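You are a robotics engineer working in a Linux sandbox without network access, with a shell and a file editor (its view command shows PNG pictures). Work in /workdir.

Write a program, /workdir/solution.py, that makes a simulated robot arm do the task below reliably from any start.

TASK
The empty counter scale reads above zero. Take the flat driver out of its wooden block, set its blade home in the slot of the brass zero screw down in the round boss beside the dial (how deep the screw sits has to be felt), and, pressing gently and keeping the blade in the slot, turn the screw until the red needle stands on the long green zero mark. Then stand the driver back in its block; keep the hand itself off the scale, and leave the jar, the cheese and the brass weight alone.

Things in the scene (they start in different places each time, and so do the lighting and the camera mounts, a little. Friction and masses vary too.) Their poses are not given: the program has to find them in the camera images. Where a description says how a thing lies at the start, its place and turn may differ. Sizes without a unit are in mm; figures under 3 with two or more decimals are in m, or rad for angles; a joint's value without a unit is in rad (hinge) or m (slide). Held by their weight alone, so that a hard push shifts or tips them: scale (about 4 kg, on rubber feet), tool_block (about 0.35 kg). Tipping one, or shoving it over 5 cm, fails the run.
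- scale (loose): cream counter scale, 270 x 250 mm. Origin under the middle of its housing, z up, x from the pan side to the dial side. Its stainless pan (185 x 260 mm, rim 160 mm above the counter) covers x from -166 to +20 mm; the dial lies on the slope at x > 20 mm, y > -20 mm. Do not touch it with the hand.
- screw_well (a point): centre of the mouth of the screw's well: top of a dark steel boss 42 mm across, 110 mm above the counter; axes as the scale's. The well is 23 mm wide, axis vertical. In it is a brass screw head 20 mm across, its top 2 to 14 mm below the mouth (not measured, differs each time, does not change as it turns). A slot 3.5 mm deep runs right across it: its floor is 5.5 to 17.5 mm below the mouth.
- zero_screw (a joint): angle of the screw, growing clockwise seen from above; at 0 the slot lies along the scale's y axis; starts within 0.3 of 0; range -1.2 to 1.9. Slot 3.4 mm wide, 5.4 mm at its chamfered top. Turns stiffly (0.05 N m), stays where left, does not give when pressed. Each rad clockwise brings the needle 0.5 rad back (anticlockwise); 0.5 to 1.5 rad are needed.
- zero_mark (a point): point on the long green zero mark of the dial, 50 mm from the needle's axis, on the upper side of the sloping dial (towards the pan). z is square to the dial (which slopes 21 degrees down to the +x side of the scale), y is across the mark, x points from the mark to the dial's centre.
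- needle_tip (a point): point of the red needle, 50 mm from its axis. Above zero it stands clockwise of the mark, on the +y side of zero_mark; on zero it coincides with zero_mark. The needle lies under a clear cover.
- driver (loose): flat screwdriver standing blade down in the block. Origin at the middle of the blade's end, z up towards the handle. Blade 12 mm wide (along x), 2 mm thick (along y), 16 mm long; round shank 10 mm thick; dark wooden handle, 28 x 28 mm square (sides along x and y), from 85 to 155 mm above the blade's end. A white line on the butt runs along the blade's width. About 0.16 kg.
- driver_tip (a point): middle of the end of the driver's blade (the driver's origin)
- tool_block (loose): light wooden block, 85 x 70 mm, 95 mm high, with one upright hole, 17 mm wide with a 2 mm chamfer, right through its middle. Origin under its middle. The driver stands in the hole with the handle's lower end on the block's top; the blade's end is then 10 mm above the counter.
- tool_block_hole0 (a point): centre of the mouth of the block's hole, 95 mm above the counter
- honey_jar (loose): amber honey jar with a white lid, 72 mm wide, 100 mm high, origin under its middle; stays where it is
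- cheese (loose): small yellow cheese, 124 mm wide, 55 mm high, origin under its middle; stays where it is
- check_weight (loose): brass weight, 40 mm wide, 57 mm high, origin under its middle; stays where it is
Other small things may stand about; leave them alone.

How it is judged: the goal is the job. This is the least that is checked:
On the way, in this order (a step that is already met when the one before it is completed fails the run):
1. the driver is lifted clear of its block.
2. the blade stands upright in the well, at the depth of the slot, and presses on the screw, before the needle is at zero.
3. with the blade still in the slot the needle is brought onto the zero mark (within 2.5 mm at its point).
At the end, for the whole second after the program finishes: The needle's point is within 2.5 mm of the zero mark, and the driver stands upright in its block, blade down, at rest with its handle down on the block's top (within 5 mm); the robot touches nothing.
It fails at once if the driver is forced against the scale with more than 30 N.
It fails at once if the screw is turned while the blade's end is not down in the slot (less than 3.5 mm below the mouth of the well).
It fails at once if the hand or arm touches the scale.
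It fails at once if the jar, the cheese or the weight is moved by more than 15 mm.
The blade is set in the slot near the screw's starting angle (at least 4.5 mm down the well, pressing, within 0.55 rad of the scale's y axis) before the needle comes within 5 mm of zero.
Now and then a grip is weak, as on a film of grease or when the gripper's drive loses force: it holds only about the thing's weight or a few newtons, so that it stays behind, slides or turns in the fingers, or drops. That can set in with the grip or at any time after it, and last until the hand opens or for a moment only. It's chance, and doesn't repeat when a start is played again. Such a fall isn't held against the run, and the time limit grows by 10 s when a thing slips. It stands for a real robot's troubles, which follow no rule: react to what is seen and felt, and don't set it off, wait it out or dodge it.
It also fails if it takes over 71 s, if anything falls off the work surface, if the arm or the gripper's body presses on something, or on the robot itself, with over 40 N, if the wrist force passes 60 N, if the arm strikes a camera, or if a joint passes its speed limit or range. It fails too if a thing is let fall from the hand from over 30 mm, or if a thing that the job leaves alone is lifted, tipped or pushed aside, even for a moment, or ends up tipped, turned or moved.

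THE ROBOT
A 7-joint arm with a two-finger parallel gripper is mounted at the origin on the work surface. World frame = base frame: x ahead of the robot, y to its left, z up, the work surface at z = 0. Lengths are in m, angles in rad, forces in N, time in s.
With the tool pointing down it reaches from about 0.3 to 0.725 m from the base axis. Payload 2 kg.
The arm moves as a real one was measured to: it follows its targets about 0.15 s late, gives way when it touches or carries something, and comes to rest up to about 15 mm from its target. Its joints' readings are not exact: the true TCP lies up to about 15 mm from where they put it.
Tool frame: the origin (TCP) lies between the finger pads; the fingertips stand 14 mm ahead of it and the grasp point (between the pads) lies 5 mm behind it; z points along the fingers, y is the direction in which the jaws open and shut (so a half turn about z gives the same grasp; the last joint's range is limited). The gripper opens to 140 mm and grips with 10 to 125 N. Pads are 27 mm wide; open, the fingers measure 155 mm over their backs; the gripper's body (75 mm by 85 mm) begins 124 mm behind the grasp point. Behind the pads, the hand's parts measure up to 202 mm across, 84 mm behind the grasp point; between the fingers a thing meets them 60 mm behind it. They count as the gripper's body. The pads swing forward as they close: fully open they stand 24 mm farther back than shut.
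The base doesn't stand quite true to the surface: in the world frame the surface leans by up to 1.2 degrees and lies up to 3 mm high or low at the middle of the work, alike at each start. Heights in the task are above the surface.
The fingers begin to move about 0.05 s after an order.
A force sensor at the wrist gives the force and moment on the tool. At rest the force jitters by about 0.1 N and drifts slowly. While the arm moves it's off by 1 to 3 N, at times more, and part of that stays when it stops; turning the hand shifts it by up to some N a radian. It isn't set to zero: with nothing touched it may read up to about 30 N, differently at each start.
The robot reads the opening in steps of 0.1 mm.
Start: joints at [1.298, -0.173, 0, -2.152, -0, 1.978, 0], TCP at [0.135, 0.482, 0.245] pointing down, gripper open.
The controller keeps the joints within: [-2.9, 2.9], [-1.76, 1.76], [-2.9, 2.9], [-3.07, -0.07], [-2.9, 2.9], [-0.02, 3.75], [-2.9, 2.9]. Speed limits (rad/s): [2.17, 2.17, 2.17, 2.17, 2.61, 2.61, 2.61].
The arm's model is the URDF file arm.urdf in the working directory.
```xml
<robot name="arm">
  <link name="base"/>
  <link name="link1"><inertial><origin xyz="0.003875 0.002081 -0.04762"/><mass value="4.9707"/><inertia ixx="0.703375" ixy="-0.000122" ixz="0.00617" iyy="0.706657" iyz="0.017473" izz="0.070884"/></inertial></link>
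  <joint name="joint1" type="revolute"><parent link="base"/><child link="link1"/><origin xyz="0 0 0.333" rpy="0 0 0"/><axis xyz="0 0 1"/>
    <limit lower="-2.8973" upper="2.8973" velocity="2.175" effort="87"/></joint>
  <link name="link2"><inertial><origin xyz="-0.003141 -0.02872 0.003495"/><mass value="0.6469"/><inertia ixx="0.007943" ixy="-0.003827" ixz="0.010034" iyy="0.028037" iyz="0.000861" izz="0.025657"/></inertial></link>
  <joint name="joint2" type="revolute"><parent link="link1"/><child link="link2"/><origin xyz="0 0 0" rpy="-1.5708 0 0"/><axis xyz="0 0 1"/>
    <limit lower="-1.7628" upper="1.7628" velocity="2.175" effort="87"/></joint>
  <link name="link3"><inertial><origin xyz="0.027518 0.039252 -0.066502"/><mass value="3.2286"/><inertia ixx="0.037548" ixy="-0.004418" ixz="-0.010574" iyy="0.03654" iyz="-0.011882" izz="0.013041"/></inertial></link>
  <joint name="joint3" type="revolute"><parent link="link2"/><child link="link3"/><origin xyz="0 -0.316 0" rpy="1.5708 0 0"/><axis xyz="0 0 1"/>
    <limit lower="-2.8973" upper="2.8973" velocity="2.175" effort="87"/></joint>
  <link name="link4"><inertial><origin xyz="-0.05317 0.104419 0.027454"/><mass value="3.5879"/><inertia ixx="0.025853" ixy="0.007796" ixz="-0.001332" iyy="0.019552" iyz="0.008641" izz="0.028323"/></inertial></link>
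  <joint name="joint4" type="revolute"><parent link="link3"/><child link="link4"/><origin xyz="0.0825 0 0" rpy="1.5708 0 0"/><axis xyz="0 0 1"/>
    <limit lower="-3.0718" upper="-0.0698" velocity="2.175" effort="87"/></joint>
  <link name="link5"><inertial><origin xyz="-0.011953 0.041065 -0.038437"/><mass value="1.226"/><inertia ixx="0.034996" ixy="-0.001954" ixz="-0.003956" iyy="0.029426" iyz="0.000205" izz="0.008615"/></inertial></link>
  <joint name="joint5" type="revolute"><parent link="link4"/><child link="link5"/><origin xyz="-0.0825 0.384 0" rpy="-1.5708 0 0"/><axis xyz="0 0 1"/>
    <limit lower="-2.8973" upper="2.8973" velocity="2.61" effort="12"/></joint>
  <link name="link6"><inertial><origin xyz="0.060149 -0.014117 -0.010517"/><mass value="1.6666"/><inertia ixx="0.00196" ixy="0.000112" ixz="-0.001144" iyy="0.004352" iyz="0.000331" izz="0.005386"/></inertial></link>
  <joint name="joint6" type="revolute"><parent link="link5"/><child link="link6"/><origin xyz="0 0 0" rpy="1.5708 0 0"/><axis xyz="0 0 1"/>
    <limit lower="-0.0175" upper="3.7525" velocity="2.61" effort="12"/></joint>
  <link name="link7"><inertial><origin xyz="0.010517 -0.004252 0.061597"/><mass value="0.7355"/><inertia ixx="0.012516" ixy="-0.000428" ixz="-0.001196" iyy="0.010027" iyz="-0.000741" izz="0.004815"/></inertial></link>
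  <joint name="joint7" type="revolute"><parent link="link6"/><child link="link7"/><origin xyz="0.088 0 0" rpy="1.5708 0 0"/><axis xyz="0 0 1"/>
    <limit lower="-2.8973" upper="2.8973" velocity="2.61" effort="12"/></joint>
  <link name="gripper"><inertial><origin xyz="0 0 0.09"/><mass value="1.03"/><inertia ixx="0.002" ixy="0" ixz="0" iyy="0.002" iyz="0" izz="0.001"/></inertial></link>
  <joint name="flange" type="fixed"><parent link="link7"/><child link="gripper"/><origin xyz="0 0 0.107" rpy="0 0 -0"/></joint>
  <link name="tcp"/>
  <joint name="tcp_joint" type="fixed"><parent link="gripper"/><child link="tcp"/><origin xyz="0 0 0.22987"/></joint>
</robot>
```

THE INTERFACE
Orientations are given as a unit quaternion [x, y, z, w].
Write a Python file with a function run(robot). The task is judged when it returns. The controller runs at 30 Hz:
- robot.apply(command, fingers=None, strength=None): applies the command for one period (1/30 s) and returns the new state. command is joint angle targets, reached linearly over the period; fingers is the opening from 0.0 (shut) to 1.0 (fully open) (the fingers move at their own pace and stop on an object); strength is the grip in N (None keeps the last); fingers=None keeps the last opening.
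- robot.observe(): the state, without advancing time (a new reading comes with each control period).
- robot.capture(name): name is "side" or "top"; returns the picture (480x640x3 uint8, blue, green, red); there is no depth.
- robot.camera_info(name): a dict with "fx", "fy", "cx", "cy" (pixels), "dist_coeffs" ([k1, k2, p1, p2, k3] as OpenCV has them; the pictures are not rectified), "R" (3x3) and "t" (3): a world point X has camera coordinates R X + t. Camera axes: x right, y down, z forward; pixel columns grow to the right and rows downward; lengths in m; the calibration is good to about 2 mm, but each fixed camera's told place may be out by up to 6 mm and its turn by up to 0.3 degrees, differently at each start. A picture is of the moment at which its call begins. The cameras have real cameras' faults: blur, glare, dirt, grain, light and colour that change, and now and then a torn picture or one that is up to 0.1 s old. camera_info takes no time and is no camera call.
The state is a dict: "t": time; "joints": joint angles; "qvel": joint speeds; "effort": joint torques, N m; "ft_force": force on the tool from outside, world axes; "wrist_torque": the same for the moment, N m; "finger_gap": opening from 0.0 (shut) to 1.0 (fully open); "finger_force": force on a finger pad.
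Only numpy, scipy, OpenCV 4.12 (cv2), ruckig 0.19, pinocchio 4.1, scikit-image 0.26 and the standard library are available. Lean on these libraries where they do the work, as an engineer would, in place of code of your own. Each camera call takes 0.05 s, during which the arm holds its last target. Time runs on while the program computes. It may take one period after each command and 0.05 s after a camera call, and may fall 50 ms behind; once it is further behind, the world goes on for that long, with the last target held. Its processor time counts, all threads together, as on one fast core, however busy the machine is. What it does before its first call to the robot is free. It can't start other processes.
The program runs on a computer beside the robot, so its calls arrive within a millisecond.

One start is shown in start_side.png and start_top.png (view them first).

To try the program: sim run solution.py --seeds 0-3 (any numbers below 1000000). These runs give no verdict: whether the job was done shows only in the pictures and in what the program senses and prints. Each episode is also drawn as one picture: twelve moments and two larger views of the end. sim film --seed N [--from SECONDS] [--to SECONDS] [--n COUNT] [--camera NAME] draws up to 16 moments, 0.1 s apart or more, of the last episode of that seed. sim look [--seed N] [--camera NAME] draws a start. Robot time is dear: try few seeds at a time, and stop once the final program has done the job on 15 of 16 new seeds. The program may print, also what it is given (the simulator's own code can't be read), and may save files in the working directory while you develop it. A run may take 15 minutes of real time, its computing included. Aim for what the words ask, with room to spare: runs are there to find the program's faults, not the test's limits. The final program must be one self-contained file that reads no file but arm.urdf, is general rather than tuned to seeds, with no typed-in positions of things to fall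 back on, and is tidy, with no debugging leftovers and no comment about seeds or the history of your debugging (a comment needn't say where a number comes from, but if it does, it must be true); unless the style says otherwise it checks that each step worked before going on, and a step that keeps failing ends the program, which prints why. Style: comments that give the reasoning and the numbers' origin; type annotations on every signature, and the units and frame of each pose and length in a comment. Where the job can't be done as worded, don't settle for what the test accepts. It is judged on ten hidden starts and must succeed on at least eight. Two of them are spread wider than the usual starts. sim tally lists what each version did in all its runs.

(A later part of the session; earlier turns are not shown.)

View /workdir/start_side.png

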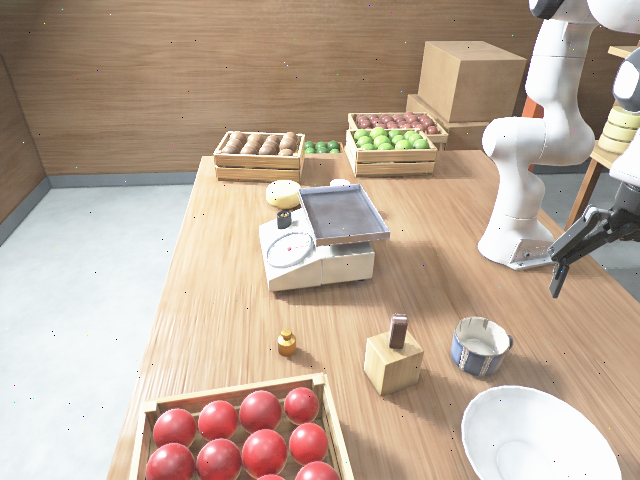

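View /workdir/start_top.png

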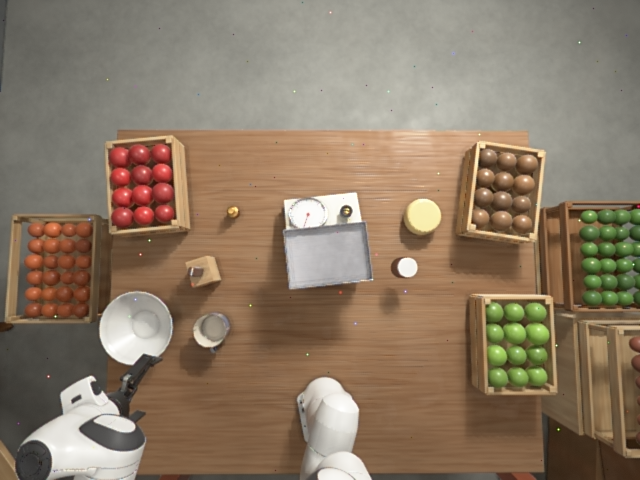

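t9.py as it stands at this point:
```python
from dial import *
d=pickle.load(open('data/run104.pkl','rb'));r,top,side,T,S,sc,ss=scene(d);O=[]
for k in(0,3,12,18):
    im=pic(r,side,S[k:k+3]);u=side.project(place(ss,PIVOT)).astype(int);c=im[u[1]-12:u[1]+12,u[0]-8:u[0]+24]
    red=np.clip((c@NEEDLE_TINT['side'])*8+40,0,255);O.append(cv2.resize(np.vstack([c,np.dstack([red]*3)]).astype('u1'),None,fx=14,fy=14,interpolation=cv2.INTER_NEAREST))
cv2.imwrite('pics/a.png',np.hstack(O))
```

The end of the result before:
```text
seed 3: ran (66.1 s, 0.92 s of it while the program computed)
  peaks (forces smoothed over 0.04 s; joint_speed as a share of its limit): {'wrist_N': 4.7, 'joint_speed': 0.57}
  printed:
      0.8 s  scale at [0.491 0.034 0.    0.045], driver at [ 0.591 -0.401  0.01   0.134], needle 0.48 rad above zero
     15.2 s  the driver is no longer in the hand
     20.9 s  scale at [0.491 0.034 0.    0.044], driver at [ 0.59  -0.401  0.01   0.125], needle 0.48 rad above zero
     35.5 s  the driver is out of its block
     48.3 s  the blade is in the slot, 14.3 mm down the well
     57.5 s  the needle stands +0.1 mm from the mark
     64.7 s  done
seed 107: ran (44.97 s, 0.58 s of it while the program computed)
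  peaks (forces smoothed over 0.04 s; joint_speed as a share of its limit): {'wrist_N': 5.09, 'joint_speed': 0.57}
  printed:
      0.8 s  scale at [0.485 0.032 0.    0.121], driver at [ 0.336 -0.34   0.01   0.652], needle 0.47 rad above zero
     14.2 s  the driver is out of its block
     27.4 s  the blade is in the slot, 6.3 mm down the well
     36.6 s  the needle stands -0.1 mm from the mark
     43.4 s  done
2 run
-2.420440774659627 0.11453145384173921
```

```bash
cd /workdir; sim run solution.py --seeds 2000-2007 | tee f1.txt | grep -v -e drawn -e printed
```

```text
seed 2000: ran (42.58 s, 0.56 s of it while the program computed)
  peaks (forces smoothed over 0.04 s; joint_speed as a share of its limit): {'wrist_N': 5.09, 'joint_speed': 0.57}
      0.9 s  scale at [ 0.49  -0.08   0.     0.006], driver at [ 0.425  0.343  0.01  -0.013], needle 0.47 rad above zero
     12.0 s  the driver is out of its block
     24.7 s  the blade is in the slot, 11.0 mm down the well
     34.3 s  the needle stands +0.1 mm from the mark
     41.1 s  done
seed 2001: ran (42.78 s, 0.53 s of it while the program computed)
  peaks (forces smoothed over 0.04 s; joint_speed as a share of its limit): {'wrist_N': 4.26, 'joint_speed': 0.57}
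      1.0 s  scale at [0.57  0.01  0.    0.244], driver at [ 0.464 -0.224  0.01   0.316], needle 0.34 rad above zero
     13.7 s  the driver is out of its block
     26.2 s  the blade is in the slot, 7.3 mm down the well
     34.5 s  the needle stands -0.2 mm from the mark
     41.3 s  done
seed 2002: ran (46.01 s, 0.64 s of it while the program computed)
  peaks (forces smoothed over 0.04 s; joint_speed as a share of its limit): {'wrist_N': 4.09, 'joint_speed': 0.57}
      1.0 s  scale at [ 0.507 -0.006  0.    -0.175], driver at [ 0.458 -0.243  0.01   0.177], needle 0.63 rad above zero
     12.9 s  the grip is slipping: taking a fresh hold
     16.6 s  the driver is out of its block
     27.8 s  the blade is in the slot, 11.9 mm down the well
     37.7 s  the needle stands -0.5 mm from the mark
     44.6 s  done
seed 2003: ran (43.44 s, 0.86 s of it while the program computed)
  peaks (forces smoothed over 0.04 s; joint_speed as a share of its limit): {'wrist_N': 4.01, 'joint_speed': 0.58}
      1.1 s  scale at [ 0.586 -0.024  0.     0.242], driver at [ 0.438  0.397  0.01  -0.567], needle 0.35 rad above zero
     11.8 s  the driver is out of its block
     25.8 s  the blade is in the slot, 11.6 mm down the well
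     35.1 s  the needle stands +0.5 mm from the mark
     42.0 s  done
seed 2004: ran (44.28 s, 0.55 s of it while the program computed)
  peaks (forces smoothed over 0.04 s; joint_speed as a share of its limit): {'wrist_N': 5.23, 'joint_speed': 0.58}
      0.9 s  scale at [ 0.484 -0.061  0.     0.086], driver at [ 0.341 -0.31   0.01  -0.05 ], needle 0.60 rad above zero
     13.7 s  the driver is out of its block
     25.8 s  the blade is in the slot, 8.8 mm down the well
     35.8 s  the needle stands -0.2 mm from the mark
     42.8 s  done
seed 2005: ran (44.19 s, 0.69 s of it while the program computed)
  peaks (forces smoothed over 0.04 s; joint_speed as a share of its limit): {'wrist_N': 5.91, 'joint_speed': 0.57}
      0.9 s  scale at [ 0.5   -0.013  0.     0.189], driver at [0.536 0.406 0.01  0.357], needle 0.66 rad above zero
     12.1 s  the driver is out of its block
     24.9 s  the blade is in the slot, 16.3 mm down the well
     35.8 s  the needle stands +0.3 mm from the mark
     42.7 s  done
seed 2006: ran (42.14 s, 0.33 s of it while the program computed)
  peaks (forces smoothed over 0.04 s; joint_speed as a share of its limit): {'wrist_N': 4.48, 'joint_speed': 0.58}
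      0.8 s  scale at [ 0.533  0.106  0.    -0.083], driver at [0.409 0.415 0.01  0.372], needle 0.57 rad above zero
     11.8 s  the driver is out of its block
     24.1 s  the blade is in the slot, 13.0 mm down the well
     33.7 s  the needle stands -0.6 mm from the mark
     40.7 s  done
seed 2007: ran (51.73 s, 0.79 s of it while the program computed)
  peaks (forces smoothed over 0.04 s; joint_speed as a share of its limit): {'wrist_N': 4.65, 'joint_speed': 0.57}
      1.3 s  scale at [ 0.529 -0.105  0.     0.074], driver at [0.492 0.257 0.01  0.007], needle 0.53 rad above zero
     17.4 s  the grip is slipping: taking a fresh hold
     21.6 s  the driver is out of its block
     33.5 s  the blade is in the slot, 5.9 mm down the well
     43.0 s  the needle stands +0.1 mm from the mark
     50.3 s  done
8 run
```

```bash
cd /workdir; sim run solution.py --seeds 2008-2015 | tee f2.txt | grep -v -e drawn -e printed; python3 - <<'E'
import cv2,glob,numpy as np
O=[]
for n in range(2000,2016):
    im=cv2.imread(sorted(glob.glob('pics/film_*_%d.png'%n))[-1]);c=im[675+110:675+400,600+150:600+450];c=cv2.resize(c,None,fx=1.6,fy=1.6,interpolation=cv2.INTER_CUBIC);cv2.putText(c,str(n),(5,20),0,.7,(255,255,255),2);O.append(c)
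cv2.imwrite('pics/a.png',np.vstack([np.hstack(O[i:i+4]) for i in range(0,16,4)]))
E
sim tally | tail -3
```

View /workdir/pics/a.png

```text
seed 2008: ran (44.03 s, 0.31 s of it while the program computed)
  peaks (forces smoothed over 0.04 s; joint_speed as a share of its limit): {'wrist_N': 4.82, 'joint_speed': 0.58}
      0.8 s  scale at [ 0.587  0.086  0.    -0.255], driver at [ 0.334 -0.337  0.01   0.34 ], needle 0.42 rad above zero
     13.6 s  the driver is out of its block
     26.5 s  the blade is in the slot, 9.2 mm down the well
     35.8 s  the needle stands -0.1 mm from the mark
     42.6 s  done
seed 2009: ran (45.21 s, 0.62 s of it while the program computed)
  peaks (forces smoothed over 0.04 s; joint_speed as a share of its limit): {'wrist_N': 3.91, 'joint_speed': 0.57}
      0.9 s  scale at [ 0.445  0.015  0.    -0.038], driver at [ 0.595 -0.351  0.01   0.169], needle 0.52 rad above zero
     15.3 s  the driver is out of its block
     27.9 s  the blade is in the slot, 10.4 mm down the well
     36.9 s  the needle stands -0.2 mm from the mark
     43.8 s  done
seed 2010: ran (44.56 s, 0.47 s of it while the program computed)
  peaks (forces smoothed over 0.04 s; joint_speed as a share of its limit): {'wrist_N': 4.38, 'joint_speed': 0.57}
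      1.0 s  scale at [ 0.514  0.091  0.    -0.137], driver at [0.383 0.375 0.01  0.253], needle 0.50 rad above zero
     10.8 s  the grip is slipping: taking a fresh hold
     14.6 s  the driver is out of its block
     27.0 s  the blade is in the slot, 13.2 mm down the well
     36.4 s  the needle stands +0.6 mm from the mark
     43.1 s  done
seed 2011: ran (42.17 s, 0.48 s of it while the program computed)
  peaks (forces smoothed over 0.04 s; joint_speed as a share of its limit): {'wrist_N': 4.54, 'joint_speed': 0.57}
      1.0 s  scale at [ 0.531 -0.061  0.    -0.121], driver at [ 0.587  0.298  0.01  -0.005], needle 0.57 rad above zero
     12.5 s  the driver is out of its block
     24.1 s  the blade is in the slot, 6.5 mm down the well
     33.7 s  the needle stands +0.0 mm from the mark
     40.7 s  done
seed 2012: ran (69.73 s, 0.66 s of it while the program computed)
  peaks (forces smoothed over 0.04 s; joint_speed as a share of its limit): {'wrist_N': 6.95, 'joint_speed': 0.59}
      0.9 s  scale at [ 0.438  0.014  0.    -0.101], driver at [ 0.453 -0.187  0.01   0.027], needle 0.43 rad above zero
     13.2 s  the driver is out of its block
     20.8 s  the blade does not find the boss
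     27.7 s  the driver is not to be seen over the well
     38.7 s  the blade came down on the boss, not in the well
     52.6 s  the blade is in the slot, 8.8 mm down the well
     61.2 s  the needle stands -0.9 mm from the mark
     68.3 s  done
seed 2013: ran (47.38 s, 0.52 s of it while the program computed)
  peaks (forces smoothed over 0.04 s; joint_speed as a share of its limit): {'wrist_N': 4.71, 'joint_speed': 0.57}
      1.0 s  scale at [0.562 0.025 0.    0.21 ], driver at [ 0.511 -0.356  0.01   0.121], needle 0.63 rad above zero
     13.1 s  the grip is slipping: taking a fresh hold
     16.8 s  the driver is out of its block
     28.8 s  the blade is in the slot, 15.1 mm down the well
     39.3 s  the needle stands +0.2 mm from the mark
     45.9 s  done
seed 2014: ran (41.69 s, 0.51 s of it while the program computed)
  peaks (forces smoothed over 0.04 s; joint_speed as a share of its limit): {'wrist_N': 3.71, 'joint_speed': 0.57}
      0.8 s  scale at [0.571 0.064 0.    0.013], driver at [0.464 0.304 0.01  0.402], needle 0.43 rad above zero
     11.9 s  the driver is out of its block
     24.3 s  the blade is in the slot, 10.4 mm down the well
     33.3 s  the needle stands +0.5 mm from the mark
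     40.2 s  done
seed 2015: ran (62.21 s, 0.51 s of it while the program computed)
  peaks (forces smoothed over 0.04 s; joint_speed as a share of its limit): {'wrist_N': 6.18, 'joint_speed': 0.57}
      0.8 s  scale at [ 0.536 -0.024  0.     0.222], driver at [0.456 0.375 0.01  0.184], needle 0.39 rad above zero
     10.3 s  the grip is slipping: taking a fresh hold
     13.4 s  the driver is out of its block
     26.5 s  the blade is in the slot, 5.4 mm down the well
     34.6 s  the needle stands +3.4 mm from the mark
     46.1 s  the blade is in the slot, 5.7 mm down the well
     54.2 s  the needle stands +0.5 mm from the mark
     60.8 s  giving up: the driver does not seem to stand in its block
8 run
version 9, dev_f.py: 3 runs, on seeds 3,5,14; peak wrist force 9 N, highest fall 0 mm, largest shift of a thing to be left alone 0 mm
version 10, dev_f.py: 2 runs, on seeds 3,107; peak wrist force 5 N, highest fall 0 mm, largest shift of a thing to be left alone 0 mm
version 11, solution.py as it stands: 16 runs, on seeds 2000-2015; peak wrist force 7 N, highest fall 16 mm, largest shift of a thing to be left alone 0 mm
```

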